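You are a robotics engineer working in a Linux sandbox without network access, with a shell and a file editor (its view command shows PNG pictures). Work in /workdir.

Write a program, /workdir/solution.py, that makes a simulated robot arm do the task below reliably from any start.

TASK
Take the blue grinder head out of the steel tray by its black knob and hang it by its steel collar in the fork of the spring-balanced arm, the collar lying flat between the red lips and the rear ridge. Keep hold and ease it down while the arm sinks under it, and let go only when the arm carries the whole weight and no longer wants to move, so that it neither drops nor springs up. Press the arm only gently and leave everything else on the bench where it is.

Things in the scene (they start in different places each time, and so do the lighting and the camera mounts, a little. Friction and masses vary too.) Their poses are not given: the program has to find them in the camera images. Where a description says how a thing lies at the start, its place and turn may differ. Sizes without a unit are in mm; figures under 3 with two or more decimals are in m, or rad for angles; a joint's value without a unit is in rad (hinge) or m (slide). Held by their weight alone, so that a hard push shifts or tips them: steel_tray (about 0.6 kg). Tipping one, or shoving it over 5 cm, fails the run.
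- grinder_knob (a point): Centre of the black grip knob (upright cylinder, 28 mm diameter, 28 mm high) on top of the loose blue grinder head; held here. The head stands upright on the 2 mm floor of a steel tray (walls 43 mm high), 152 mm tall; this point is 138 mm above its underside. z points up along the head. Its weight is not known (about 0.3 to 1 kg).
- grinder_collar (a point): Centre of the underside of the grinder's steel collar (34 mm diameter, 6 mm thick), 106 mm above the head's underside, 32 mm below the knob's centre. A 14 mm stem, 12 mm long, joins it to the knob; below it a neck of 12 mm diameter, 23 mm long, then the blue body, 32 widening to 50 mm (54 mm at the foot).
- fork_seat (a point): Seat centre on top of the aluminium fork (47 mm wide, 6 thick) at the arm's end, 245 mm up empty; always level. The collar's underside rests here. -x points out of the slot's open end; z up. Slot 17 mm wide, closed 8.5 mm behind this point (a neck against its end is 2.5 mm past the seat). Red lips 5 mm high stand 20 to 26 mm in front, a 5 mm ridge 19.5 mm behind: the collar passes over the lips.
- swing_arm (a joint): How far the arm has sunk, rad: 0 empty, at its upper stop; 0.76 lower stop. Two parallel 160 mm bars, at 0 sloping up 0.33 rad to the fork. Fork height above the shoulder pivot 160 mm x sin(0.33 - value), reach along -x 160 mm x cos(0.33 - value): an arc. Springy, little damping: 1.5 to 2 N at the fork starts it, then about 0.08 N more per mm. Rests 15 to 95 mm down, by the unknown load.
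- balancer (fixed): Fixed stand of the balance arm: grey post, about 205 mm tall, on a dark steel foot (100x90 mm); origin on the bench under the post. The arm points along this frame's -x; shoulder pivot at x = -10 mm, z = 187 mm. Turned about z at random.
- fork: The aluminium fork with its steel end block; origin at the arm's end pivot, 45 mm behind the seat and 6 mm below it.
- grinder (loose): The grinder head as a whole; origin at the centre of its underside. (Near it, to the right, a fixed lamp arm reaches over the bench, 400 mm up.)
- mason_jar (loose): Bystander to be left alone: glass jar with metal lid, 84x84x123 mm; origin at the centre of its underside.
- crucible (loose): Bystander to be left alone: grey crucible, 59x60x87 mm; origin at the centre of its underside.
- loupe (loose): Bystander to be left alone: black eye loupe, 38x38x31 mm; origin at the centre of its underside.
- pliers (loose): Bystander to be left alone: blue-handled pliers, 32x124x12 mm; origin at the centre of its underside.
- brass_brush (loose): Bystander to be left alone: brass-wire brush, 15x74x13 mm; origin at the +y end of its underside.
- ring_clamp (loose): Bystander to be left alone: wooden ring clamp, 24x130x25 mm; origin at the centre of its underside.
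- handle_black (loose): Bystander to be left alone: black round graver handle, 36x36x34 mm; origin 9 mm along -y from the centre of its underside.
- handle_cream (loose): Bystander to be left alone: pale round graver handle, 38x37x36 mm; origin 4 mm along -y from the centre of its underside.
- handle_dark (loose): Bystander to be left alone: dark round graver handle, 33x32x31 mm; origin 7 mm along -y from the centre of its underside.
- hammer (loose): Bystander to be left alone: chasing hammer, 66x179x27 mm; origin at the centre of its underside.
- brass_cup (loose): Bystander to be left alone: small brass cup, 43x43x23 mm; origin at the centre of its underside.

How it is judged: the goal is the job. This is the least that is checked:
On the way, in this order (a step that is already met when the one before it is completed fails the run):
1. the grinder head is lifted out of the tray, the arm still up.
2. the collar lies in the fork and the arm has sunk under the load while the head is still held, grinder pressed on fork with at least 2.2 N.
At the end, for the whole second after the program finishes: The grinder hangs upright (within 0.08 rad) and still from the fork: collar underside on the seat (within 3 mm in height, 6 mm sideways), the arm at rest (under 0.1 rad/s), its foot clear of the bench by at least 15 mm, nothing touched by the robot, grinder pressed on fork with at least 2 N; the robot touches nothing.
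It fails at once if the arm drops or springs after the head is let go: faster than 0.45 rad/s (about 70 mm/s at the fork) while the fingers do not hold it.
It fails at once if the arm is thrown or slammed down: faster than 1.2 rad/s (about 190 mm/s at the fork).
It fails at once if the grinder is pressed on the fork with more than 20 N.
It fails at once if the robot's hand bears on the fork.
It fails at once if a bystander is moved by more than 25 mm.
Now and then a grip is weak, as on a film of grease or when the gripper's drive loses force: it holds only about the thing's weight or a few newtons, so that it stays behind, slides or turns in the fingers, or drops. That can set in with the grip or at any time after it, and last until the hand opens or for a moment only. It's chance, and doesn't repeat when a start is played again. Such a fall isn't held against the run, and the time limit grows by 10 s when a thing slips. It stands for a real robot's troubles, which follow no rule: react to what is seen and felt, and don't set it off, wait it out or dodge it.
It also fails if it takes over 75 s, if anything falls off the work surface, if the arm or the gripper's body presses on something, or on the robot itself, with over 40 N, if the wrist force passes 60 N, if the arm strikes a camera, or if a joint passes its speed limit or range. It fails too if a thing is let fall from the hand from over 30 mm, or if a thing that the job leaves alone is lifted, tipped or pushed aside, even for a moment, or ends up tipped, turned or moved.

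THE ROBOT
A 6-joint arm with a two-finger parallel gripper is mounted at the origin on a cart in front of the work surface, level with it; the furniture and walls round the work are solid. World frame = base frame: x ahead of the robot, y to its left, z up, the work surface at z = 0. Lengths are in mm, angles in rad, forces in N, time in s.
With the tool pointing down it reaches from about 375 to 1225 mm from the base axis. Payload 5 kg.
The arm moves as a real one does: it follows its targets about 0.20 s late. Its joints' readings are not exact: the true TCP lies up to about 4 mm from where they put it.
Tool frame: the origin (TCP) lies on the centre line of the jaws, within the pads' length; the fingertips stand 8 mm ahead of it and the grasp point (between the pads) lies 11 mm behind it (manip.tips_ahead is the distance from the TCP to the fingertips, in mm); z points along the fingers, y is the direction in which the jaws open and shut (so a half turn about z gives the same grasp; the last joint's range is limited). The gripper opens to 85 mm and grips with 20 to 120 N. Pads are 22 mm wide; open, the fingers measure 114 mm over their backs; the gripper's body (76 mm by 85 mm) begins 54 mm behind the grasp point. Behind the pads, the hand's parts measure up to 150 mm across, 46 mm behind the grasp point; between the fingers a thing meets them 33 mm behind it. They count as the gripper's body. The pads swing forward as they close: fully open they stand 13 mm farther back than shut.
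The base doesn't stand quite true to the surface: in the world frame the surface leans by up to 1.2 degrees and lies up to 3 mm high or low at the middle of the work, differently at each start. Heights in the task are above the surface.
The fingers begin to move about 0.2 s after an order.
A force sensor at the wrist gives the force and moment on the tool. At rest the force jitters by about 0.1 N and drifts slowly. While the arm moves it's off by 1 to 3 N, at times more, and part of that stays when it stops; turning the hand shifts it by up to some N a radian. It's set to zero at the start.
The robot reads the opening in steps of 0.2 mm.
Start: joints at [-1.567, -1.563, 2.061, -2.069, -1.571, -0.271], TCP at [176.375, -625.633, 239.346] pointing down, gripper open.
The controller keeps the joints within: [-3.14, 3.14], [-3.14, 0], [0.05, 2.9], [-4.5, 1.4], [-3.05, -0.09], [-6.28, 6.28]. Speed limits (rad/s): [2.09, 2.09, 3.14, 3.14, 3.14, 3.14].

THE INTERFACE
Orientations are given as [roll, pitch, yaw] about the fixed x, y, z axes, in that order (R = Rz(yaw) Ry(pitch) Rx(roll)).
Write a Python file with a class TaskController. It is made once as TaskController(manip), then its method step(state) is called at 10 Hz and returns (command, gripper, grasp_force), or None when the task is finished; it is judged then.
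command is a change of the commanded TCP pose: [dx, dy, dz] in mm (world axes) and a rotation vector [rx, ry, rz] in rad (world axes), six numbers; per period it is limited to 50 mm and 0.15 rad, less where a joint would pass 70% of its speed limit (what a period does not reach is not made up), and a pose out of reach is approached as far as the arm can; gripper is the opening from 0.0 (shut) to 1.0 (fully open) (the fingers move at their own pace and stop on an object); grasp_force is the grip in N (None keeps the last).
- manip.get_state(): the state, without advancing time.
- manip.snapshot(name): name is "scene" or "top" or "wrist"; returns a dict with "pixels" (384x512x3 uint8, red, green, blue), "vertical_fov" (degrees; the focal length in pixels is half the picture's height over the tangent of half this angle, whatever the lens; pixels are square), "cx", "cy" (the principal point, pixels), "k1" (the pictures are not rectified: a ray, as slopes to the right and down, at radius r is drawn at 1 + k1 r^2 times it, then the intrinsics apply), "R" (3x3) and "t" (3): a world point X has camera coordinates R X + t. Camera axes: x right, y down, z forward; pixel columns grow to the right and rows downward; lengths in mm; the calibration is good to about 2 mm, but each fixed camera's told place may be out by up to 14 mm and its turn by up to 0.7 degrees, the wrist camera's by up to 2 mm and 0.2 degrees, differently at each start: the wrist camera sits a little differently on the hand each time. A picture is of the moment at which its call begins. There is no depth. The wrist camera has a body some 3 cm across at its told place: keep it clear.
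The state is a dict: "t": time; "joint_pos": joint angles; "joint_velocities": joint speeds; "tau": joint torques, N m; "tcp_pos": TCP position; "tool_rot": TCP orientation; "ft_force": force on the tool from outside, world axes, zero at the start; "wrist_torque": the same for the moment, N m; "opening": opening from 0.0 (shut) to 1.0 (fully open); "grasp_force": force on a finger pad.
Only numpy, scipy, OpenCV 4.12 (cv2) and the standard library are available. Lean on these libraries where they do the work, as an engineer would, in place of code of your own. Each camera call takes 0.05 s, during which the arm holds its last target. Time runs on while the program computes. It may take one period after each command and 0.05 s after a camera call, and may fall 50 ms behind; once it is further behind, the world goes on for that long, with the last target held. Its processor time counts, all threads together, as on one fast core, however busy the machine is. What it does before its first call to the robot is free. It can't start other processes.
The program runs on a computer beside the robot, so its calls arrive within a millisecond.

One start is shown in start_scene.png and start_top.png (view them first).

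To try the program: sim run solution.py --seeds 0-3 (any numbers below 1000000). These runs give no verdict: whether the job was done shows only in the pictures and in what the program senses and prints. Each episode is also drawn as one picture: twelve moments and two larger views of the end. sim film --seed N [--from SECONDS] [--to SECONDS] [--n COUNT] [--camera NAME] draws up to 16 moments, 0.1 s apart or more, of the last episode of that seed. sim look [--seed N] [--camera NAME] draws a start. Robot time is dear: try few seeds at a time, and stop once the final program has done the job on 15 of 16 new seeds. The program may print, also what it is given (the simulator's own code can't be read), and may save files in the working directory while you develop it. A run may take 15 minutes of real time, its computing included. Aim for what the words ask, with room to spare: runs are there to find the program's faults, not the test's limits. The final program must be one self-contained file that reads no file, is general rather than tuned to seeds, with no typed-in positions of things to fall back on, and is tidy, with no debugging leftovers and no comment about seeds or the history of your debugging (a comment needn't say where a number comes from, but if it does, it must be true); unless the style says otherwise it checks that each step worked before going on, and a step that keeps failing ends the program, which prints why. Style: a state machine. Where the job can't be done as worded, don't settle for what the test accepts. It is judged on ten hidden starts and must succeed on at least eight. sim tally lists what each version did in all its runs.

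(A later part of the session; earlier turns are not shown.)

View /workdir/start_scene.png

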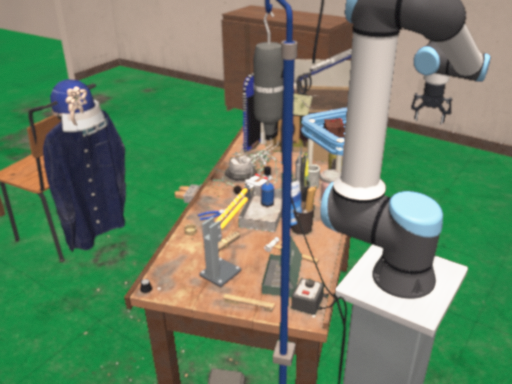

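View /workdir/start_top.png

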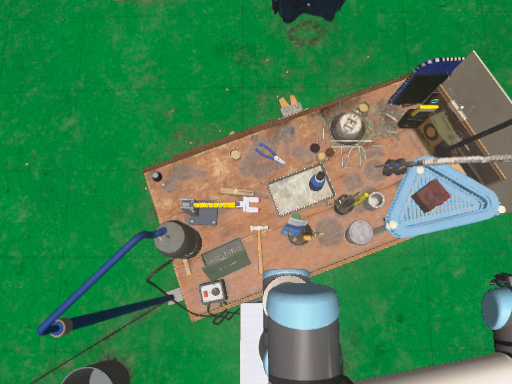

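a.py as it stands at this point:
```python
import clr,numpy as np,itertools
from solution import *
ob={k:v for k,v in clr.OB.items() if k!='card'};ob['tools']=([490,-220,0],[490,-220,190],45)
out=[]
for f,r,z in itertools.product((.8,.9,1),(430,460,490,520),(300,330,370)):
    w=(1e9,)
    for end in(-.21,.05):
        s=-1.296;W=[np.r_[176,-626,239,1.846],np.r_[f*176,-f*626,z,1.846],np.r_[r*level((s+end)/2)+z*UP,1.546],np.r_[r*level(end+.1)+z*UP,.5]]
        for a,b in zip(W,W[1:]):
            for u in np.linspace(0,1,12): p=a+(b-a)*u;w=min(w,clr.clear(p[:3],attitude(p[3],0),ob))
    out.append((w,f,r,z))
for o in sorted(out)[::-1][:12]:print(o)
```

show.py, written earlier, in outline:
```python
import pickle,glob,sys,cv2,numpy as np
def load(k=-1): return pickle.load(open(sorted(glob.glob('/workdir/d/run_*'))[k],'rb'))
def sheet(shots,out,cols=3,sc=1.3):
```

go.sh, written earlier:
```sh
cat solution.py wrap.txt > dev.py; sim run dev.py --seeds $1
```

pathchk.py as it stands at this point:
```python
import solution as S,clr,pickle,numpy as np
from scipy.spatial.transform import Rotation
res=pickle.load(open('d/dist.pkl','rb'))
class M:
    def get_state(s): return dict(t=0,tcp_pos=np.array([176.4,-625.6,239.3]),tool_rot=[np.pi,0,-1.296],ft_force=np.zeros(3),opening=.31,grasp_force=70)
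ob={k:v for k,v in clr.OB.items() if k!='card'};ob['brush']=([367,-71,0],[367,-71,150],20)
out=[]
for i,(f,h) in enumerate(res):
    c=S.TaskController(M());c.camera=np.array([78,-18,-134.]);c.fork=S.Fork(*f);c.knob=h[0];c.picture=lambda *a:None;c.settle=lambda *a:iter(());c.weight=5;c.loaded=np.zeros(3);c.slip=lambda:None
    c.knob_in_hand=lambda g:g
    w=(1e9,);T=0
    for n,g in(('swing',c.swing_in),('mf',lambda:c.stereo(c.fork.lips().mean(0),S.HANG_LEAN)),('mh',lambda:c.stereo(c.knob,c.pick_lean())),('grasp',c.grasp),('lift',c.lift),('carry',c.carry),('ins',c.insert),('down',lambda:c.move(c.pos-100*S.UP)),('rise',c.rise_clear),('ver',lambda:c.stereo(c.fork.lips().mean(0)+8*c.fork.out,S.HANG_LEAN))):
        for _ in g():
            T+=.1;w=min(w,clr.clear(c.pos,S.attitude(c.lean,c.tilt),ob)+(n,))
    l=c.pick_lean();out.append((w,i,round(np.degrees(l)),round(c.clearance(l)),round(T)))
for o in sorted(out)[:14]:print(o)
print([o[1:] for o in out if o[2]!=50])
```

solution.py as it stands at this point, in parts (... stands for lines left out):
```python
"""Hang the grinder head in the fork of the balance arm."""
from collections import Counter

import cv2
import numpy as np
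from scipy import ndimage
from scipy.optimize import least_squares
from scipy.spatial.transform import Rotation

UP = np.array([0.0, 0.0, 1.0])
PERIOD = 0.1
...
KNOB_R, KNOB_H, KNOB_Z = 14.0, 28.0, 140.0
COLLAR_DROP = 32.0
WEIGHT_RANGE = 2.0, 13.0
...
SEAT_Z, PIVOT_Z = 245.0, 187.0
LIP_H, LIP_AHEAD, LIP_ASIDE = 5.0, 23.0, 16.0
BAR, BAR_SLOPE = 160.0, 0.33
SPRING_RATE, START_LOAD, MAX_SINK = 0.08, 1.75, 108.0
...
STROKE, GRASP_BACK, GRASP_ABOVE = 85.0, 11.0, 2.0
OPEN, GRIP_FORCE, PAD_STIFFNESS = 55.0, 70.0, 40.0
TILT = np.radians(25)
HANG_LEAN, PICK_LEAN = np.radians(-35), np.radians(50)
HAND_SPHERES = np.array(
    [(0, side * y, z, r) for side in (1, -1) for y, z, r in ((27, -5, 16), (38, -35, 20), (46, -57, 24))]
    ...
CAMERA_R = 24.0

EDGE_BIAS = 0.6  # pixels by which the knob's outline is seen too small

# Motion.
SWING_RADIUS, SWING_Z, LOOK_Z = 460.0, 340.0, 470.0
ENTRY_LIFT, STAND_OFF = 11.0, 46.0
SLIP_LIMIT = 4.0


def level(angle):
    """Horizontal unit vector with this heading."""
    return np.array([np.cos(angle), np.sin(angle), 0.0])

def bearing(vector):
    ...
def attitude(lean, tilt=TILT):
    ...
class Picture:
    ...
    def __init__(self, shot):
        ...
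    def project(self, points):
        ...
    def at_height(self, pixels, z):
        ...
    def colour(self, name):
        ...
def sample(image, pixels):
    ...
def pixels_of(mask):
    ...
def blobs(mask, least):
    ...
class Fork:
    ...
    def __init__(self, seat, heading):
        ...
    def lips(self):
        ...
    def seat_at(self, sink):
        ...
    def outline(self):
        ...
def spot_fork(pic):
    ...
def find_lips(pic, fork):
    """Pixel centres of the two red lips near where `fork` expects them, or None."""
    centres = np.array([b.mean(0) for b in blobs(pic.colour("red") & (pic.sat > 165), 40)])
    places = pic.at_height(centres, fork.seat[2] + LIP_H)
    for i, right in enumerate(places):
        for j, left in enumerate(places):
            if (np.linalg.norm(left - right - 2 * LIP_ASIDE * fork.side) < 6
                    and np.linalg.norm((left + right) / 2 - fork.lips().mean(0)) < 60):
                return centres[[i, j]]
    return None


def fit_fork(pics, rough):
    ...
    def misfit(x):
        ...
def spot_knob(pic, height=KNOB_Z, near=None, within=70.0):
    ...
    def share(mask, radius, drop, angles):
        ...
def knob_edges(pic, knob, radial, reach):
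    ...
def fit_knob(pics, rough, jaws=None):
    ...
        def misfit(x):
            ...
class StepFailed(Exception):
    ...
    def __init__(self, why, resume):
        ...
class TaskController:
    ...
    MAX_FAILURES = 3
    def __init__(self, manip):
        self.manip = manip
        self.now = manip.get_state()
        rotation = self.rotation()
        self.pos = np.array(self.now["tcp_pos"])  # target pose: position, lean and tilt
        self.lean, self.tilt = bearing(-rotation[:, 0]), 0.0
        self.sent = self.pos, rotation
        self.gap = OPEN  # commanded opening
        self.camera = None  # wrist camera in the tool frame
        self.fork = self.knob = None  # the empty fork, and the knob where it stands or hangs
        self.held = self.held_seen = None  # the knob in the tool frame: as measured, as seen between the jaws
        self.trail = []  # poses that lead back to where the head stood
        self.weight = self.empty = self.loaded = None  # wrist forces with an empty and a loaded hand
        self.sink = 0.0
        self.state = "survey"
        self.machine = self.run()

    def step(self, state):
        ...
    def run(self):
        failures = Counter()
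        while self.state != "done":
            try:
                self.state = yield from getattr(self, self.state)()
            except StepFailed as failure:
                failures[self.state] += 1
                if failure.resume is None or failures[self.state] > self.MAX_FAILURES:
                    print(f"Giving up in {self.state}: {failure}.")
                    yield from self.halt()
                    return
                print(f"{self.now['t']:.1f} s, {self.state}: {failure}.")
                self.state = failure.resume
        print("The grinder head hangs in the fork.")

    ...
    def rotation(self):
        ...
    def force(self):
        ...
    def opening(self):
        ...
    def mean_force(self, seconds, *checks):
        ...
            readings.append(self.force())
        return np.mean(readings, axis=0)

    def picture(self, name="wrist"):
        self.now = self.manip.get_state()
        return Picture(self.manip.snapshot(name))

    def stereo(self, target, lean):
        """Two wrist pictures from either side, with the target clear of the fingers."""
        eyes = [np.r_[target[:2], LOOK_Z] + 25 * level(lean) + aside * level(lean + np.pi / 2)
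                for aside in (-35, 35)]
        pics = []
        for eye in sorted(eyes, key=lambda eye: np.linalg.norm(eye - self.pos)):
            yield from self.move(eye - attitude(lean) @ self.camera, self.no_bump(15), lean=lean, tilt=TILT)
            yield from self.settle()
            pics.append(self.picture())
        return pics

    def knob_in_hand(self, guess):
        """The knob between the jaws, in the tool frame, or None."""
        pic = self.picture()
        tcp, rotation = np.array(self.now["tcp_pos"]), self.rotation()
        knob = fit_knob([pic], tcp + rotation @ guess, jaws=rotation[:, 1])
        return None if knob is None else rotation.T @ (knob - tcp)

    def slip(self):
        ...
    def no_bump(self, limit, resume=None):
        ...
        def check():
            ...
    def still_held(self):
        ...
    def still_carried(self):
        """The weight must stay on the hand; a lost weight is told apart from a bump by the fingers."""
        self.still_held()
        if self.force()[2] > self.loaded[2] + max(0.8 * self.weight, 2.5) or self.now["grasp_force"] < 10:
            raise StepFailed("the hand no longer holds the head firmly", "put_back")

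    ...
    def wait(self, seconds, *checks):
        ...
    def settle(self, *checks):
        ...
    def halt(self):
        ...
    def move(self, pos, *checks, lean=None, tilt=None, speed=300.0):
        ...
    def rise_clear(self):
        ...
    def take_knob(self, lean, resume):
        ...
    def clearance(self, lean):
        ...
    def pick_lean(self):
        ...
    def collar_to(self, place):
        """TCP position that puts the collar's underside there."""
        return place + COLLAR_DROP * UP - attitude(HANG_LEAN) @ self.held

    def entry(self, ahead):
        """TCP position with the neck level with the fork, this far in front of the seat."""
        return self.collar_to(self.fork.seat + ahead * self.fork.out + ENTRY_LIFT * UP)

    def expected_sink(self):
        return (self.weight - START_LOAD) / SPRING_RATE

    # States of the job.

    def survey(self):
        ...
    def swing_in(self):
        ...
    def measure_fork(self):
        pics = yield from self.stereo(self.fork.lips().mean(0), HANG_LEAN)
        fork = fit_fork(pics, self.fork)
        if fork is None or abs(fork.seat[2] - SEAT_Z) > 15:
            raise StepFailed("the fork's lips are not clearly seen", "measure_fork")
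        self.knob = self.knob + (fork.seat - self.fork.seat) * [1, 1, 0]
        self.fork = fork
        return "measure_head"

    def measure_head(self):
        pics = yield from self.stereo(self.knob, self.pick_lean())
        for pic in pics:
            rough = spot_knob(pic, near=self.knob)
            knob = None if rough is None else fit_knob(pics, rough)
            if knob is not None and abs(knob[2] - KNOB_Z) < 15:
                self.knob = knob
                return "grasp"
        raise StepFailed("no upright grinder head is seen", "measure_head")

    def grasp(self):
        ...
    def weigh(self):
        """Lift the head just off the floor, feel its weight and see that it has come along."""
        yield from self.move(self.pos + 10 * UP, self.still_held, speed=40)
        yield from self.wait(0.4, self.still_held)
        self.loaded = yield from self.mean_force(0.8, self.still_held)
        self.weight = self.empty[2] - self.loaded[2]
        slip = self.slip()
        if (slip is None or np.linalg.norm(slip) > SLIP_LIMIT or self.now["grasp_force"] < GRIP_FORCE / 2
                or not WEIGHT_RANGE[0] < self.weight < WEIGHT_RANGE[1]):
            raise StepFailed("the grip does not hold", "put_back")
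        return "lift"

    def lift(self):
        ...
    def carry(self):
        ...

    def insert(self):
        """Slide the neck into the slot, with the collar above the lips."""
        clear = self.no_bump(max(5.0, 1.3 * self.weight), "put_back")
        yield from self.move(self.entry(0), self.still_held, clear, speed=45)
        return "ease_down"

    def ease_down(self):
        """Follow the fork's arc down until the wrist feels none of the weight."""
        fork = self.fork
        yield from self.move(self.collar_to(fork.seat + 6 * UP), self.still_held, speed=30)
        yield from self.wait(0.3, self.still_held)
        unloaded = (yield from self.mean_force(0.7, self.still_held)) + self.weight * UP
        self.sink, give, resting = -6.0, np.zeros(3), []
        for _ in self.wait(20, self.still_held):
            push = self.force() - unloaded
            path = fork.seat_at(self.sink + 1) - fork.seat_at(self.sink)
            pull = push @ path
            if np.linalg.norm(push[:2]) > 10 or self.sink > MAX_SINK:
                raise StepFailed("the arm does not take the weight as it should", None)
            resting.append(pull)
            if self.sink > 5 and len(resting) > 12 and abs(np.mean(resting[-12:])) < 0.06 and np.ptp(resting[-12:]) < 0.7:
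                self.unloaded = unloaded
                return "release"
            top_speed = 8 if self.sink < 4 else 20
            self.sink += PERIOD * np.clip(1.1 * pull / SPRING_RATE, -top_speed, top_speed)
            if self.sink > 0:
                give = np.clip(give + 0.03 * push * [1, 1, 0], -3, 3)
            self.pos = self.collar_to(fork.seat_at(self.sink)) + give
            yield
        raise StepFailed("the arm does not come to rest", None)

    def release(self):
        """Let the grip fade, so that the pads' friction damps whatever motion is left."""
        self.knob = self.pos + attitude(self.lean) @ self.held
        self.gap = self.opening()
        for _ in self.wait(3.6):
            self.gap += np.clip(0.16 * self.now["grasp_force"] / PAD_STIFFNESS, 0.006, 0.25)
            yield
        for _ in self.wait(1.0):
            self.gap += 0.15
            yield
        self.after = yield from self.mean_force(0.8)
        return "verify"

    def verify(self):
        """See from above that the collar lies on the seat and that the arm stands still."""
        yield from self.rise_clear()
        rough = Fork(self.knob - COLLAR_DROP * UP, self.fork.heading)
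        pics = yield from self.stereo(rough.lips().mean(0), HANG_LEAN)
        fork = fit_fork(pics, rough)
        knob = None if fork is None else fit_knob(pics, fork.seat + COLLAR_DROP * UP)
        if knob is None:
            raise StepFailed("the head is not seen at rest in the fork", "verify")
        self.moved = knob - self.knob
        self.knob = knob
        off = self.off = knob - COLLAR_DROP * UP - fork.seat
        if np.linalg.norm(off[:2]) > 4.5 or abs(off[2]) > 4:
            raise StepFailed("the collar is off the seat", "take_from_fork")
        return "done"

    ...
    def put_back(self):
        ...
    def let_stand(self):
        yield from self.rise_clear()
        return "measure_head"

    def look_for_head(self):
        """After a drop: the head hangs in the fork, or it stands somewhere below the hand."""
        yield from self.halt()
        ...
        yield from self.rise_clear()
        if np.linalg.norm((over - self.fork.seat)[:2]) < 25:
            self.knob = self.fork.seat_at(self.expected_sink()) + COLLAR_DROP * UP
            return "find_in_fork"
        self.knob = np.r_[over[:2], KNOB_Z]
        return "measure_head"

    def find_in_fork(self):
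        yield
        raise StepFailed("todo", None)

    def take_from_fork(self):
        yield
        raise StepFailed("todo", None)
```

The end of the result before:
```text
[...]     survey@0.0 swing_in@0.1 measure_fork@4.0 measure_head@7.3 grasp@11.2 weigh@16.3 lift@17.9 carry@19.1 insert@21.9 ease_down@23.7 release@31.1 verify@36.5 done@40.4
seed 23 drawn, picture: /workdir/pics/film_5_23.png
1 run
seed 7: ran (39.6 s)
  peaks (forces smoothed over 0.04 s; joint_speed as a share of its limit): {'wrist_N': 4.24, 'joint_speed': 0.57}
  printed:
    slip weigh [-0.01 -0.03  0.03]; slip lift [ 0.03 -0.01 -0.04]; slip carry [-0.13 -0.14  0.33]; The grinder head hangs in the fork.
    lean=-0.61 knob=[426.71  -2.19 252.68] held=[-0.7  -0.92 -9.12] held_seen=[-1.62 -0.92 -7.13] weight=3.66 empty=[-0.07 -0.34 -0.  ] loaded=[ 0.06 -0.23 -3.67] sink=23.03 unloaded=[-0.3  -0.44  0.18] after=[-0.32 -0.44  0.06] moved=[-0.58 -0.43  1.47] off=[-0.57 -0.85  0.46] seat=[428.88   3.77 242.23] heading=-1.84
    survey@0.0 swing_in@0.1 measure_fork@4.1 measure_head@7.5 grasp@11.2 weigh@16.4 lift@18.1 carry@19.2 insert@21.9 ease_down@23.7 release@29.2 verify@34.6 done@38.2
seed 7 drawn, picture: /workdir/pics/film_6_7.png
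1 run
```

```bash
cd /workdir; python3 - <<'E'
s=open('solution.py').read()
a=s.index('    def find_in_fork(self):')
s=s[:a]+'''    def find_in_fork(self):
        yield from self.wait(1.5)
        if (yield from self.see_hanging()) is None:
            raise StepFailed("the head is not seen at rest in the fork", "find_in_fork")
        return "take_from_fork"

    def take_from_fork(self):
        """Take the hanging head again and raise it off the seat, to set it down anew."""
        yield from self.take_knob(HANG_LEAN, "look_for_head")
        start = self.fork.seat[2] + COLLAR_DROP - self.knob[2]
        offset = self.pos - self.collar_to(self.fork.seat_at(start))
        clear = self.no_bump(self.weight + 8)
        for sink in np.arange(start, -ENTRY_LIFT, -3.0):
            self.pos = self.collar_to(self.fork.seat_at(sink)) + offset
            yield from self.wait(PERIOD, self.still_held, clear)
        yield from self.settle(self.still_held)
        return "insert"
'''
s=s.replace('''        yield from self.rise_clear()
        rough = Fork(self.knob - COLLAR_DROP * UP, self.fork.heading)
        pics = yield from self.stereo(rough.lips().mean(0), HANG_LEAN)
        fork = fit_fork(pics, rough)
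        knob = None if fork is None else fit_knob(pics, fork.seat + COLLAR_DROP * UP)
        if knob is None:
            raise StepFailed("the head is not seen at rest in the fork", "verify")
        self.moved = knob - self.knob
        self.knob = knob
        off = self.off = knob - COLLAR_DROP * UP - fork.seat
''','''        yield from self.rise_clear()
        k0 = self.knob
        off = yield from self.see_hanging()
        if off is None:
            raise StepFailed("the head is not seen at rest in the fork", "verify")
        self.moved, self.off = self.knob - k0, off
''')
s=s.replace('''    def knob_in_hand(self, guess):''','''    def see_hanging(self):
        """Measure the hanging head; returns the collar's offset from the seat, or None if unseen or moving."""
        rough = Fork(self.knob - COLLAR_DROP * UP, self.fork.heading)
        pics = yield from self.stereo(rough.lips().mean(0), HANG_LEAN)
        fork = fit_fork(pics, rough)
        knob = None if fork is None else fit_knob(pics, fork.seat + COLLAR_DROP * UP)
        if knob is None:
            return None
        first = find_lips(pics[-1], fork)
        for _ in range(2):
            yield
            lips = find_lips(self.picture(), fork)
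            if first is None or lips is None or abs(lips - first).max() > 0.7:
                return None
        self.knob = knob
        return knob - COLLAR_DROP * UP - fork.seat

    def knob_in_hand(self, guess):''')
s=s.replace('''        """The weight must stay on the hand; a lost weight is told apart from a bump by the fingers."""
        self.still_held()
        if self.force()[2] > self.loaded[2] + max(0.8 * self.weight, 2.5) or self.now["grasp_force"] < 10:
            raise StepFailed("the hand no longer holds the head firmly", "put_back")''','''        self.still_held()
        if self.now["grasp_force"] < GRIP_FORCE / 3:
            raise StepFailed("the grip has gone weak", "put_back")''')
open('solution.py','w').write(s)
E
cat > summ.py <<'E'
import sys,glob,numpy as np
from show import *
np.set_printoptions(precision=2,suppress=True,linewidth=220)
n=int(sys.argv[1])
for k in range(-n,0):
    log,shots=load(k);V=log[0]['V'];g=lambda key,tag:np.array([l[key] for l in log if l['tag']==tag])
    if 'after' not in V: print(k,'no release');continue
    ins=g('ft_force','insert');e=g('ft_force','ease_down');r=g('ft_force','release')
    print(k,'W %.1f sink %.0f exp %.0f'%(V['weight'],V['sink'],(V['weight']-1.75)/.08),'ins',np.ptp(ins,axis=0).max().round(1),'lat',np.abs(e[:,:2]-V['unloaded'][:2]).max().round(1),'resid',r[:4].mean(0)-V['after'],'zeroerr',(V['unloaded']-V['after'])[2].round(2),'moved',V.get('moved'),'off',V.get('off'),'T %.0f'%log[-1]['t'])
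E
bash go.sh 100-105 | grep -v drawn; python3 summ.py 9
```

```text
seed 100: ran (39.1 s)
  peaks (forces smoothed over 0.04 s; joint_speed as a share of its limit): {'wrist_N': 3.97, 'joint_speed': 0.56}
  printed:
    slip weigh [-0.03  0.01  0.04]; slip lift [ 0.17 -0.14  0.52]; slip carry [-0.19 -0.21  0.77]; The grinder head hangs in the fork.
    lean=-0.61 knob=[547.08 154.9  255.18] held=[-0.92 -0.95 -9.22] held_seen=[-2.19 -0.95 -6.48] weight=3.28 empty=[-0.39  0.1   0.28] loaded=[-0.31  0.16 -3.  ] sink=15.52 unloaded=[-0.34  0.55  0.33] after=[-0.27  0.55  0.32] moved=[-0.36 -0.54 -2.94] off=[-0.47  0.02 -0.36] seat=[546.71 159.76 241.65] heading=-1.36
    survey@0.0 swing_in@0.1 measure_fork@4.1 measure_head@7.5 grasp@11.2 weigh@16.4 lift@18.1 carry@19.2 insert@21.8 ease_down@23.5 release@28.4 verify@33.8 done@37.8
seed 101: ran (41.9 s)
  peaks (forces smoothed over 0.04 s; joint_speed as a share of its limit): {'wrist_N': 6.95, 'joint_speed': 0.59}
  printed:
    slip weigh [-0.1   0.06  0.32]; slip lift [ 0.05 -0.01  0.6 ]; slip carry [-0.02 -0.17  0.36]; The grinder head hangs in the fork.
    lean=-0.61 knob=[589.72 125.8  216.37] held=[-0.74 -0.48 -9.14] held_seen=[-1.86 -0.48 -6.73] weight=6.2 empty=[ 0.13 -0.1   0.02] loaded=[ 0.22 -0.09 -6.19] sink=57.77 unloaded=[ 0.5  -0.64  0.11] after=[ 0.3  -0.48 -0.13] moved=[-0.68 -0.4   1.19] off=[-1.1   0.1  -1.23] seat=[590.93 134.68 240.95] heading=-1.7
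    survey@0.0 swing_in@0.1 measure_fork@4.2 measure_head@7.5 grasp@11.3 weigh@16.5 lift@18.1 carry@19.3 insert@21.9 ease_down@23.6 release@31.0 verify@36.4 done@40.5
seed 102: ran (40.4 s)
  peaks (forces smoothed over 0.04 s; joint_speed as a share of its limit): {'wrist_N': 4.35, 'joint_speed': 0.57}
  printed:
    slip weigh [-0.02  0.01 -0.03]; slip lift [ 0.03  0.03 -0.18]; slip carry [-0.04 -0.07  0.07]; The grinder head hangs in the fork.
    lean=-0.61 knob=[474.96  71.81 248.42] held=[-0.93 -1.01 -9.22] held_seen=[-1.99 -1.01 -6.95] weight=3.7 empty=[0.06 0.14 0.05] loaded=[ 0.06  0.16 -3.65] sink=23.96 unloaded=[0.1  0.01 0.2 ] after=[ 0.03 -0.13 -0.04] moved=[-0.27  0.24  1.93] off=[-0.46  0.07  0.23] seat=[476.99  77.15 238.45] heading=-1.85
    survey@0.0 swing_in@0.1 measure_fork@4.1 measure_head@7.5 grasp@11.2 weigh@16.5 lift@18.1 carry@19.3 insert@21.9 ease_down@23.6 release@29.6 verify@35.0 done@39.0
seed 103: ran (40.6 s)
  peaks (forces smoothed over 0.04 s; joint_speed as a share of its limit): {'wrist_N': 5.57, 'joint_speed': 0.55}
  printed:
    slip weigh [-0.    0.01 -0.09]; slip lift [-0.04  0.01  0.17]; slip carry [-0.01 -0.06  0.1 ]; The grinder head hangs in the fork.
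    lean=-0.61 knob=[691.67  41.96 233.26] held=[-0.73  0.12 -9.13] held_seen=[-1.36  0.12 -7.78] weight=4.97 empty=[-0.12 -0.24  0.12] loaded=[-0.08 -0.08 -4.85] sink=40.19 unloaded=[-0.55 -0.05  0.22] after=[-0.46 -0.01  0.07] moved=[-0.49 -0.1   1.66] off=[-0.37 -0.08  0.32] seat=[690.86  50.01 239.78] heading=-1.42
    survey@0.0 swing_in@0.1 measure_fork@4.3 measure_head@7.7 grasp@11.4 weigh@16.7 lift@18.4 carry@19.5 insert@22.1 ease_down@23.8 release@29.8 verify@35.2 done@39.2
seed 104: ran (14.4 s)
  peaks (forces smoothed over 0.04 s; joint_speed as a share of its limit): {'wrist_N': 0.97, 'joint_speed': 0.58}
  printed:
    7.5 s, measure_fork: the fork's lips are not clearly seen.
    9.3 s, measure_fork: the fork's lips are not clearly seen.
    11.2 s, measure_fork: the fork's lips are not clearly seen.
    Giving up in measure_fork: the fork's lips are not clearly seen.
    lean=-0.61 knob=[527.21 -25.12 140.  ] sink=0.0 seat=[425.77 199.64 245.  ] heading=-1.76
    survey@0.0 swing_in@0.1 measure_fork@4.2
seed 105: ran (42.4 s)
  peaks (forces smoothed over 0.04 s; joint_speed as a share of its limit): {'wrist_N': 6.94, 'joint_speed': 0.57}
  printed:
    slip weigh [ 0.03 -0.03 -0.07]; slip lift [ 0.02 -0.03  0.14]; slip carry [-0.1  -0.11  0.58]; The grinder head hangs in the fork.
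    lean=-0.61 knob=[541.9  218.88 221.3 ] held=[-0.73  0.89 -9.13] held_seen=[-1.75  0.89 -6.96] weight=6.17 empty=[ 0.44 -0.02 -0.11] loaded=[ 0.44 -0.13 -6.28] sink=57.58 unloaded=[ 0.16 -1.07 -0.04] after=[ 0.42 -1.05 -0.17] moved=[-0.36 -0.14  1.89] off=[-0.44  0.37 -1.55] seat=[543.53 227.26 244.99] heading=-1.63
    survey@0.0 swing_in@0.1 measure_fork@4.1 measure_head@7.5 grasp@11.2 weigh@16.4 lift@18.1 carry@19.2 insert@21.8 ease_down@23.5 release@31.5 verify@36.9 done@41.0
6 run
-9 W 5.6 sink 48 exp 48 ins 0.8 lat 1.2 resid [0.15 0.07 0.  ] zeroerr 0.11 moved [-0.63  0.05 -0.22] off [-0.61 -0.13  0.38] T 37
-8 W 6.8 sink 65 exp 63 ins 1.0 lat 0.9 resid [ 0.13 -0.01  0.17] zeroerr 0.17 moved [-0.4  -0.18  1.21] off [-0.84  0.08 -0.96] T 40
-7 W 3.7 sink 23 exp 24 ins 0.8 lat 0.7 resid [0.03 0.19 0.09] zeroerr 0.12 moved [-0.58 -0.43  1.47] off [-0.57 -0.85  0.46] T 38
-6 W 6.2 sink 58 exp 56 ins 0.8 lat 1.0 resid [ 0.24 -0.21  0.2 ] zeroerr 0.23 moved [-0.68 -0.4   1.19] off [-1.1   0.1  -1.23] T 41
-5 W 3.7 sink 24 exp 24 ins 0.7 lat 0.8 resid [0.06 0.26 0.28] zeroerr 0.24 moved [-0.27  0.24  1.93] off [-0.46  0.07  0.23] T 39
-4 W 5.0 sink 40 exp 40 ins 0.8 lat 0.7 resid [-0.22  0.07  0.15] zeroerr 0.16 moved [-0.49 -0.1   1.66] off [-0.37 -0.08  0.32] T 39
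-3 W 3.3 sink 16 exp 19 ins 0.7 lat 0.7 resid [-0.14  0.38 -0.09] zeroerr 0.01 moved [-0.36 -0.54 -2.94] off [-0.47  0.02 -0.36] T 38
-2 no release
-1 W 6.2 sink 58 exp 55 ins 0.7 lat 0.9 resid [-0.33  0.01  0.18] zeroerr 0.13 moved [-0.36 -0.14  1.89] off [-0.44  0.37 -1.55] T 41
```

```bash
cd /workdir; cat > a.py <<'E'
from solution import *
from show import *
np.set_printoptions(precision=2,suppress=True,linewidth=220)
log,shots=load(-2);sheet(shots[1:5],'m1.png',2,1.8);V=log[0]['V'];f=Fork(V['seat'],V['heading']);print(f.lips())
for s in shots[2:4]:
    p=Picture(s);b=blobs(p.colour('red')&(p.sat>165),10);print([(len(x),x.mean(0),p.at_height([x.mean(0)],250)[0]) for x in b],find_lips(p,f))
for k in range(-9,0):
    p=Picture(load(k)[1][2]);m=p.colour('red');b=[x for x in blobs(m,50)]
    print(k,[(len(x),np.median(p.rgb[x[:,1],x[:,0]],0),np.median(p.sat[x[:,1],x[:,0]])) for x in b])
log,shots=load(-3)
g=lambda k:np.array([l[k] for l in log if 22<l['t']<35]);t=g('t')
plot(t,[('z',np.c_[g('tcp_pos')[:,2],g('cmd')[:,2]]),('Fz',g('ft_force')[:,2]),('Fxy',g('ft_force')[:,:2]),('open',np.clip(np.c_[g('opening'),g('oc')]*85,26,31)),('grip',np.clip(g('grasp_force'),0,5))],'m2.png')
E
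python3 a.py | sed 's/array//g;s/np.float64//g'
```

View /workdir/m1.png

View /workdir/m2.png

```text
[[405.79 180.   250.  ]
 [437.24 174.07 250.  ]]
[(104, ([293.95, 201.03]), ([421.84, 173.24, 250.  ])), (107, ([310.52, 238.46]), ([453.34, 166.47, 250.  ]))] [[293.95 201.03]
 [310.52 238.46]]
[(114, ([207.5 , 201.67]), ([422.47, 173.35, 250.  ])), (57, ([220.81, 234.47]), ([450.2 , 167.47, 250.  ]))] [[207.5  201.67]
 [220.81 234.47]]
-9 [(136, ([252. ,  69. ,  57.5]), (194.0)), (134, ([253.,  79.,  69.]), (185.0))]
-8 [(81, ([172.,  75.,  62.]), (162.0)), (129, ([213.,  34.,  25.]), (223.0)), (135, ([214.,  34.,  26.]), (222.0))]
-7 [(134, ([245.5,  58. ,  49. ]), (203.0)), (141, ([246.,  67.,  57.]), (195.0))]
-6 [(128, ([247. ,  49.5,  41. ]), (213.0)), (132, ([247.5,  53. ,  43. ]), (210.0))]
-5 [(120, ([207.,  45.,  39.]), (208.0)), (122, ([215. ,  53.5,  46. ]), (197.5))]
-4 [(136, ([246.,  81.,  74.]), (179.0)), (142, ([246.,  78.,  71.]), (182.0))]
-3 [(124, ([237.,  66.,  57.]), (193.0)), (128, ([237.5,  66.5,  59. ]), (191.0))]
-2 [(87, ([169.,  79.,  70.]), (149.0)), (132, ([220.,  68.,  61.]), (186.0)), (139, ([220.,  70.,  63.]), (183.0))]
-1 [(78, ([187. ,  82. ,  73.5]), (153.0)), (135, ([249.,  81.,  71.]), (178.0)), (140, ([249.,  84.,  74.]), (175.0))]
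```

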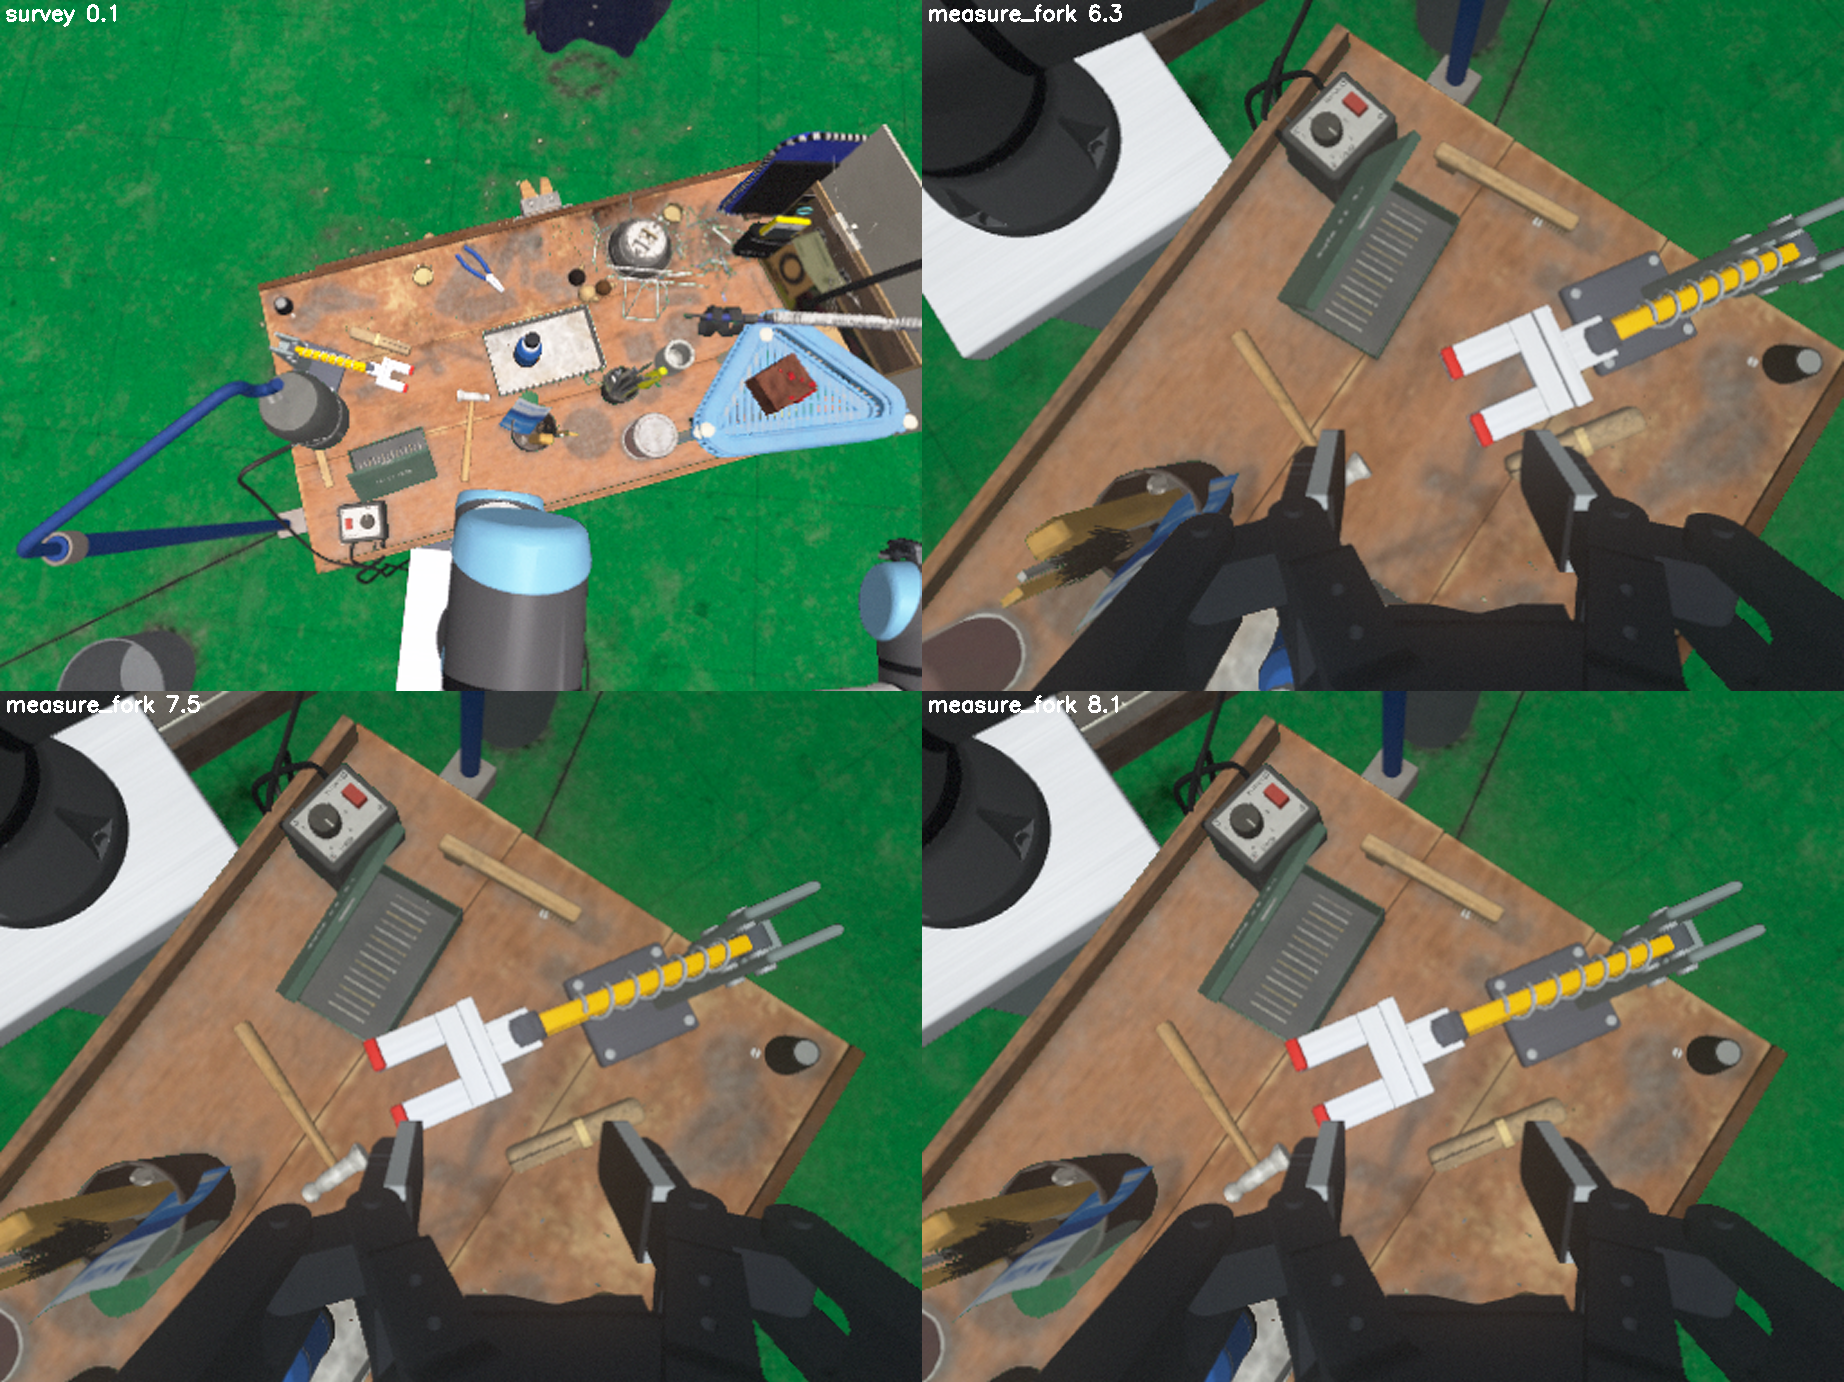

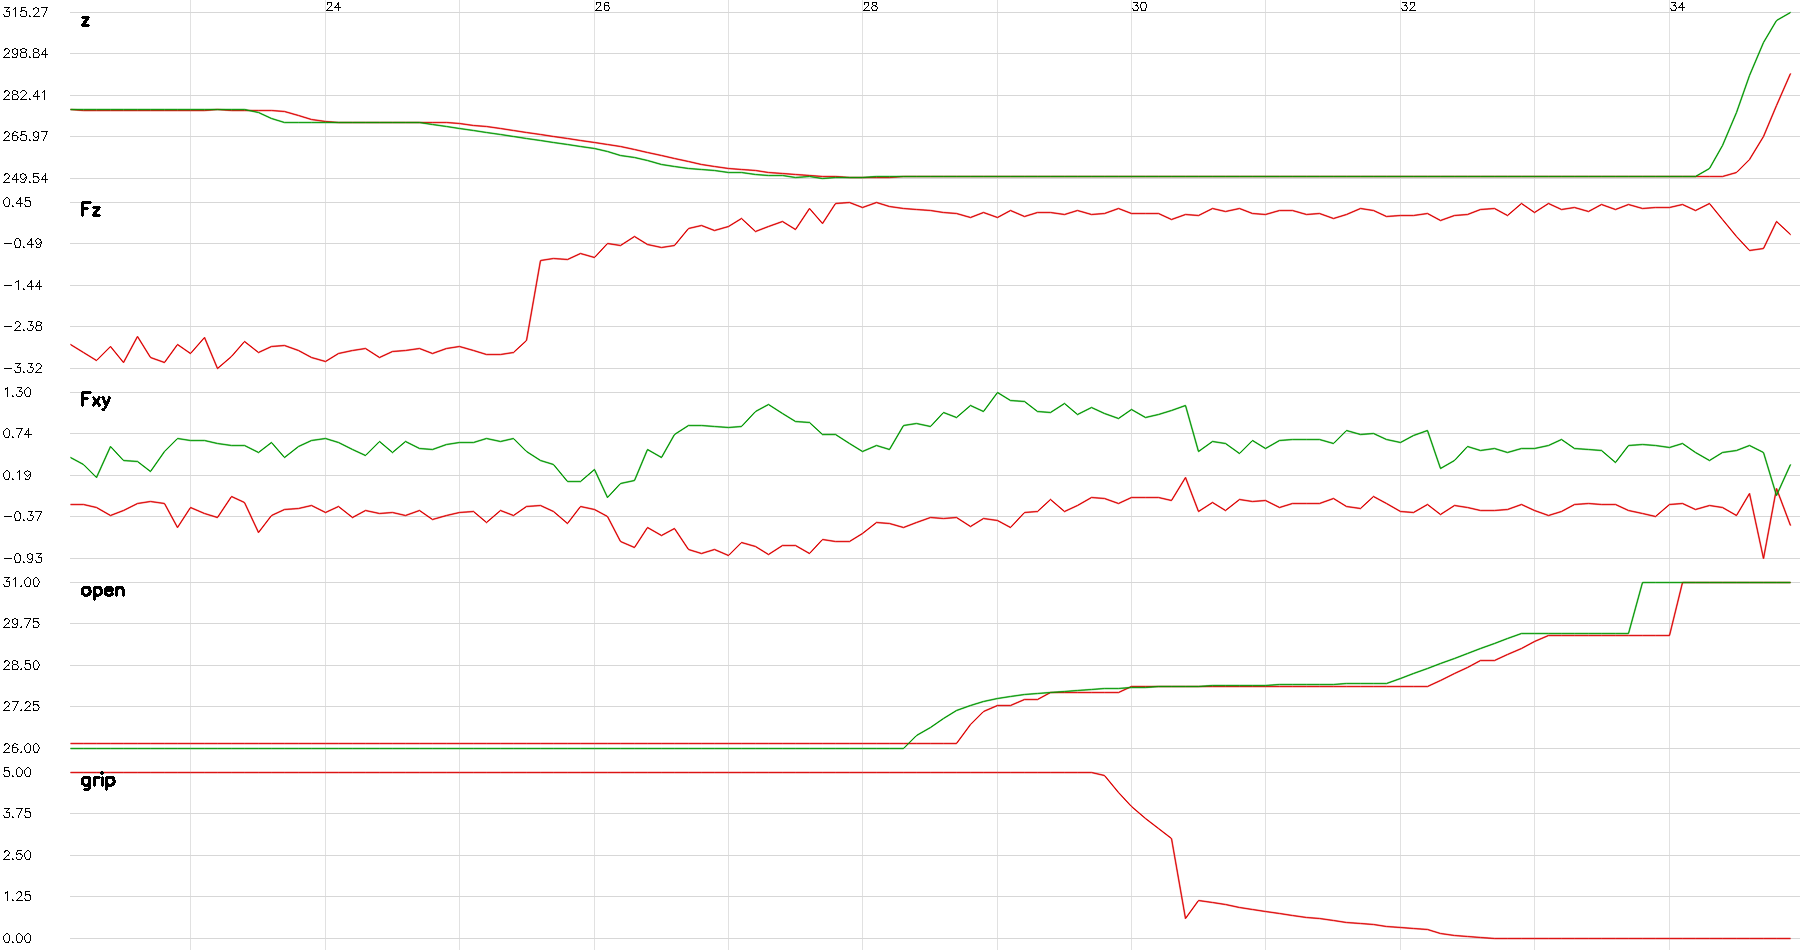

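```bash
cd /workdir; python3 - <<'E'
s=open('solution.py').read()
def rep(a,b):
    global s
    assert s.count(a)==1,(s.count(a),a);s=s.replace(a,b)
rep('''    centres = np.array([b.mean(0) for b in blobs(pic.colour("red") & (pic.sat > 165), 40)])
    places = pic.at_height(centres, fork.seat[2] + LIP_H)
    for i, right in enumerate(places):
        for j, left in enumerate(places):
            if (np.linalg.norm(left - right - 2 * LIP_ASIDE * fork.side) < 6
                    and np.linalg.norm((left + right) / 2 - fork.lips().mean(0)) < 60):
                return centres[[i, j]]
    return None
''','''    parts = blobs(pic.colour("red") & (pic.rgb[..., 0].astype(int) - pic.rgb[..., 1] > 95), 30)
    centres = np.array([part.mean(0) for part in parts])
    places = pic.at_height(centres, fork.seat[2] + LIP_H)
    for i, j in permutations(range(len(parts)), 2):
        if (np.linalg.norm(places[j] - places[i] - 2 * LIP_ASIDE * fork.side) < 7
                and np.linalg.norm(places[[i, j]].mean(0) - fork.lips().mean(0)) < 70
                and 0.7 < len(parts[i]) / len(parts[j]) < 1.4):
            return centres[[i, j]]
    return None
''')
rep("from collections import Counter\n","from collections import Counter\nfrom itertools import permutations\n")
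a=s.index("    def stereo(self");b=s.index("    def see_hanging")
s=s[:a]+'''    def look(self, target, lean, back, aside):
        """A wrist picture of the target from above; the further `back`, the further from the fingers."""
        eye = np.r_[target[:2], LOOK_Z] + back * level(lean) + aside * level(lean + np.pi / 2)
        yield from self.move(eye - attitude(lean) @ self.camera, self.no_bump(15), lean=lean, tilt=TILT)
        yield from self.settle()
        return self.picture()

    def stereo(self, target, lean, back):
        """Two pictures from either side, the nearer side first."""
        aside = np.copysign(35, (self.pos - target) @ level(lean + np.pi / 2))
        first = yield from self.look(target, lean, back, aside)
        return first, (yield from self.look(target, lean, back, -aside))

'''+s[b:]
rep("self.stereo(rough.lips().mean(0), HANG_LEAN)","self.stereo(rough.lips().mean(0), HANG_LEAN, 40)")
rep("self.stereo(self.knob, self.pick_lean())","self.stereo(self.knob, self.pick_lean(), 25)")
rep('''        pics = yield from self.stereo(self.fork.lips().mean(0), HANG_LEAN)
        fork = fit_fork(pics, self.fork)
        if fork is None or abs(fork.seat[2] - SEAT_Z) > 15:
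            raise StepFailed("the fork's lips are not clearly seen", "measure_fork")
''','''        """Triangulate the fork; the shift from the top camera's estimate also corrects the knob."""
        tries = self.failures["measure_fork"]
        pics = yield from self.stereo(self.fork.lips().mean(0), HANG_LEAN, (50, 70, 30, 60)[tries])
        fork = fit_fork(pics, self.fork)
        if fork is None or abs(fork.seat[2] - SEAT_Z) > 15:
            raise StepFailed("the fork's lips are not clearly seen", "measure_fork")
''')
rep('''        failures = Counter()
        while''','''        while''')
rep('''                failures[self.state] += 1
                if failure.resume is None or failures[self.state]''','''                self.failures[self.state] += 1
                if failure.resume is None or self.failures[self.state]''')
rep('''        self.state = "survey"
''','''        self.state, self.failures = "survey", Counter()
''')
rep('''        """Lift the head just off the floor, feel its weight and see that it has come along."""
        yield from self.move(self.pos + 10 * UP, self.still_held, speed=40)
        yield from self.wait(0.4, self.still_held)
''','''        """Lift the head just off the floor, feel its weight and see that it has come along.

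        The force reading depends on the last direction of travel, so every reading follows a move down.
        """
        yield from self.move(self.pos + 14 * UP, self.still_held, speed=50)
        yield from self.move(self.pos - 5 * UP, self.still_held, speed=30)
        yield from self.wait(0.3, self.still_held)
''')
a=s.index("    def ease_down(self");b=s.index("    def release")
s=s[:a]+'''    def touch_down(self):
        """Take the force reading for a fully carried head, then lower the collar on to the seat."""
        self.sink, self.give = -6.0, np.zeros(3)
        yield from self.move(self.on_arc(), self.still_held, speed=30)
        yield from self.wait(0.3, self.still_held)
        self.unloaded = (yield from self.mean_force(0.8, self.still_held)) + self.weight * UP
        while self.force()[2] < self.unloaded[2] - self.weight + 1.0:
            if self.sink > 10:
                raise StepFailed("the collar does not meet the fork", "put_back")
            self.sink += 0.8
            self.pos = self.on_arc()
            yield from self.wait(PERIOD, self.still_held)
        self.contact = self.collar_to(self.fork.seat)[2] - self.now["tcp_pos"][2]
        return "ease_down"

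    def ease_down(self):
        """Follow the fork's arc down, yielding sideways, until the wrist feels next to no weight."""
        recent = deque(maxlen=4)
        while len(recent) < 4 or np.mean(recent) > 0.25:
            recent.append(self.pull(self.force()))
            push = (self.force() - self.unloaded) * [1, 1, 0]
            if np.linalg.norm(push) > 10 or self.sink > MAX_SINK:
                raise StepFailed("the arm does not take the weight as it should", None)
            self.sink += PERIOD * np.clip(recent[-1] / SPRING_RATE, 2, 20)
            self.give = np.clip(self.give + 0.03 * push, -3, 3)
            self.pos = self.on_arc()
            yield from self.wait(PERIOD, self.still_held)
        return "balance"

    def balance(self):
        """At a standstill, correct the depth until the arm pulls neither up nor down."""
        for _ in range(6):
            yield from self.wait(0.3, self.still_held)
            pull = self.pull((yield from self.mean_force(0.8, self.still_held)))
            if abs(pull) < BALANCED:
                return "release"
            self.sink = np.clip(self.sink + np.clip(0.9 * pull / SPRING_RATE, -15, 15), 0, MAX_SINK)
            yield from self.move(self.on_arc(), self.still_held, speed=15)
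        raise StepFailed("the arm does not come to balance", "balance")

'''+s[b:]
rep('''        yield from self.move(self.entry(0), self.still_held, clear, speed=45)
        return "ease_down"''','''        yield from self.move(self.entry(0), self.still_held, clear, speed=45)
        return "touch_down"''')
rep('''    def expected_sink(self):''','''    def on_arc(self):
        return self.collar_to(self.fork.seat_at(self.sink)) + self.give

    def pull(self, force):
        """The force along the arc with which the head would sink further if let go."""
        return (force - self.unloaded) @ (self.fork.seat_at(self.sink + 1) - self.fork.seat_at(self.sink))

    def expected_sink(self):''')
rep("import Counter","import Counter, deque")
rep("SLIP_LIMIT = 4.0","SLIP_LIMIT, BALANCED = 4.0, 0.08")
rep('''        self.weight = self.empty = self.loaded = None  # wrist forces with an empty and a loaded hand
        self.sink = 0.0
''','''        self.weight = None
        self.empty = self.unloaded = None  # wrist force without the weight: at the grasp, at the fork
        self.sink, self.give = 0.0, np.zeros(3)  # depth on the fork's arc, and sideways offset from it
''')
rep('''        self.loaded = yield from self.mean_force(0.8, self.still_held)
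        self.weight = self.empty[2] - self.loaded[2]
''','''        self.weight = (self.empty - (yield from self.mean_force(0.8, self.still_held)))[2]
''')
open('solution.py','w').write(s)
E
sed -i 's/S.HANG_LEAN)),(.mh/S.HANG_LEAN,70)),("mh"[:0]+\x27mh/; s/c.pick_lean())),/c.pick_lean(),25)),/; s/c.fork.out,S.HANG_LEAN)/c.fork.out,S.HANG_LEAN,40)/' pathchk.py; python3 pathchk.py | head -7
sed -i "s/'T %.0f'/'contact %.1f'%V.get('contact',0),'T %.0f'/" summ.py
bash go.sh 104 | grep -v drawn;  bash go.sh 106-108 | grep -v drawn; python3 summ.py 4
```

```text
((23, 'w1', 'note', 'grasp'), 5, -20, 20, 20)
((26, 'w2', 'motor', 'down'), 16, 50, 162, 23)
((28, 'w2', 'motor', 'down'), 23, 50, 235, 23)
((31, 'w2', 'motor', 'mf'), 22, 50, 86, 23)
((34, 'w2', 'motor', 'down'), 28, 50, 202, 23)
((37, 'w1', 'note', 'grasp'), 6, 10, 21, 21)
((37, 'w1', 'note', 'grasp'), 39, -25, 21, 21)
seed 104: ran (45.6 s)
  peaks (forces smoothed over 0.04 s; joint_speed as a share of its limit): {'wrist_N': 8.45, 'joint_speed': 0.58}
  printed:
    slip weigh [ 0.01  0.   -0.07]; slip lift [-0.02  0.   -0.11]; slip carry [-0.06 -0.12  0.13]; The grinder head hangs in the fork.
    lean=-0.61 knob=[440.18 186.34 201.31] held=[-1.05 -1.26 -9.28] held_seen=[-2.24 -1.26 -6.73] weight=7.72 empty=[-0.19 -0.13  0.22] unloaded=[-0.3   0.02  0.36] sink=76.04 give=[-0.76  0.82  0.  ] contact=-0.72 after=[-0.39  0.03  0.13] moved=[-0.25 -0.19  1.  ] off=[ 0.03 -0.11 -0.12] seat=[442.6  192.35 244.35] heading=-1.78
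    survey@0.0 swing_in@0.1 measure_fork@4.2 measure_head@7.5 grasp@11.3 weigh@16.5 lift@18.4 carry@19.7 insert@22.2 touch_down@24.0 ease_down@26.2 balance@30.8 release@34.5 verify@39.9 done@44.2
1 run
seed 106: ran (18.1 s)
  peaks (forces smoothed over 0.04 s; joint_speed as a share of its limit): {'wrist_N': 0.96, 'joint_speed': 0.56}
  printed:
    11.2 s, measure_head: no upright grinder head is seen.
    13.1 s, measure_head: no upright grinder head is seen.
    14.8 s, measure_head: no upright grinder head is seen.
    Giving up in measure_head: no upright grinder head is seen.
    lean=0.87 knob=[559.81 -66.62 140.  ] sink=0.0 give=[0. 0. 0.] seat=[523.59 133.78 243.65] heading=-1.66
    survey@0.0 swing_in@0.1 measure_fork@4.1 measure_head@7.5
seed 107: ran (40.7 s)
  peaks (forces smoothed over 0.04 s; joint_speed as a share of its limit): {'wrist_N': 5.47, 'joint_speed': 0.56}
  printed:
    slip weigh [ 0.01 -0.   -0.2 ]; slip lift [ 0.23 -0.18  0.58]; slip carry [-0.04 -0.    0.57]; The grinder head hangs in the fork.
    lean=-0.61 knob=[511.13  61.32 236.79] held=[-1.16 -0.27 -9.33] held_seen=[-2.21 -0.27 -7.08] weight=4.66 empty=[-0.11  0.13  0.22] unloaded=[-0.25  0.34  0.17] sink=35.57 give=[-0.39 -0.11  0.  ] contact=-0.06 after=[-0.33  0.34  0.21] moved=[-0.86 -0.12 -1.6 ] off=[-0.9  -0.01  0.25] seat=[514.56  69.05 241.96] heading=-1.85
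    survey@0.0 swing_in@0.1 measure_fork@4.1 measure_head@7.5 grasp@11.2 weigh@16.4 lift@18.4 carry@19.5 insert@22.1 touch_down@23.8 ease_down@26.1 balance@28.8 release@29.9 verify@35.3 done@39.4
seed 108: ran (44.7 s)
  peaks (forces smoothed over 0.04 s; joint_speed as a share of its limit): {'wrist_N': 6.08, 'joint_speed': 0.58}
  printed:
    slip weigh [-0.06  0.01  0.02]; slip lift [ 0.04 -0.05  0.11]; slip carry [ 0.14 -0.26 -3.62]; The grinder head hangs in the fork.
    lean=-0.61 knob=[558.84  91.96 229.14] held=[-1.07 -0.67 -9.29] held_seen=[-2.46 -0.67 -6.32] weight=5.46 empty=[ 0.14 -0.41  0.05] unloaded=[-0.24 -0.7   1.62] sink=62.24 give=[0.51 1.14 0.  ] contact=0.68 after=[-0.48 -1.09  0.68] moved=[-0.61 -1.12 15.83] off=[-0.61 -0.24  0.15] seat=[560.25 100.14 243.56] heading=-1.73
    survey@0.0 swing_in@0.1 measure_fork@4.0 measure_head@7.3 grasp@11.2 weigh@16.3 lift@18.2 carry@19.5 insert@22.1 touch_down@23.8 ease_down@26.2 balance@30.0 release@33.7 verify@39.1 done@43.4
3 run
-4 W 7.7 sink 76 exp 75 ins 0.7 lat 1.3 resid [-0.34 -0.23  0.18] zeroerr 0.23 moved [-0.25 -0.19  1.  ] off [ 0.03 -0.11 -0.12] contact -0.7 T 44
-3 no release
-2 W 4.7 sink 36 exp 36 ins 0.8 lat 0.9 resid [-0.09  0.33 -0.18] zeroerr -0.04 moved [-0.86 -0.12 -1.6 ] off [-0.9  -0.01  0.25] contact -0.1 T 39
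-1 W 5.5 sink 62 exp 46 ins 0.9 lat 1.7 resid [0.56 1.6  1.05] zeroerr 0.94 moved [-0.61 -1.12 15.83] off [-0.61 -0.24  0.15] contact 0.7 T 43
```

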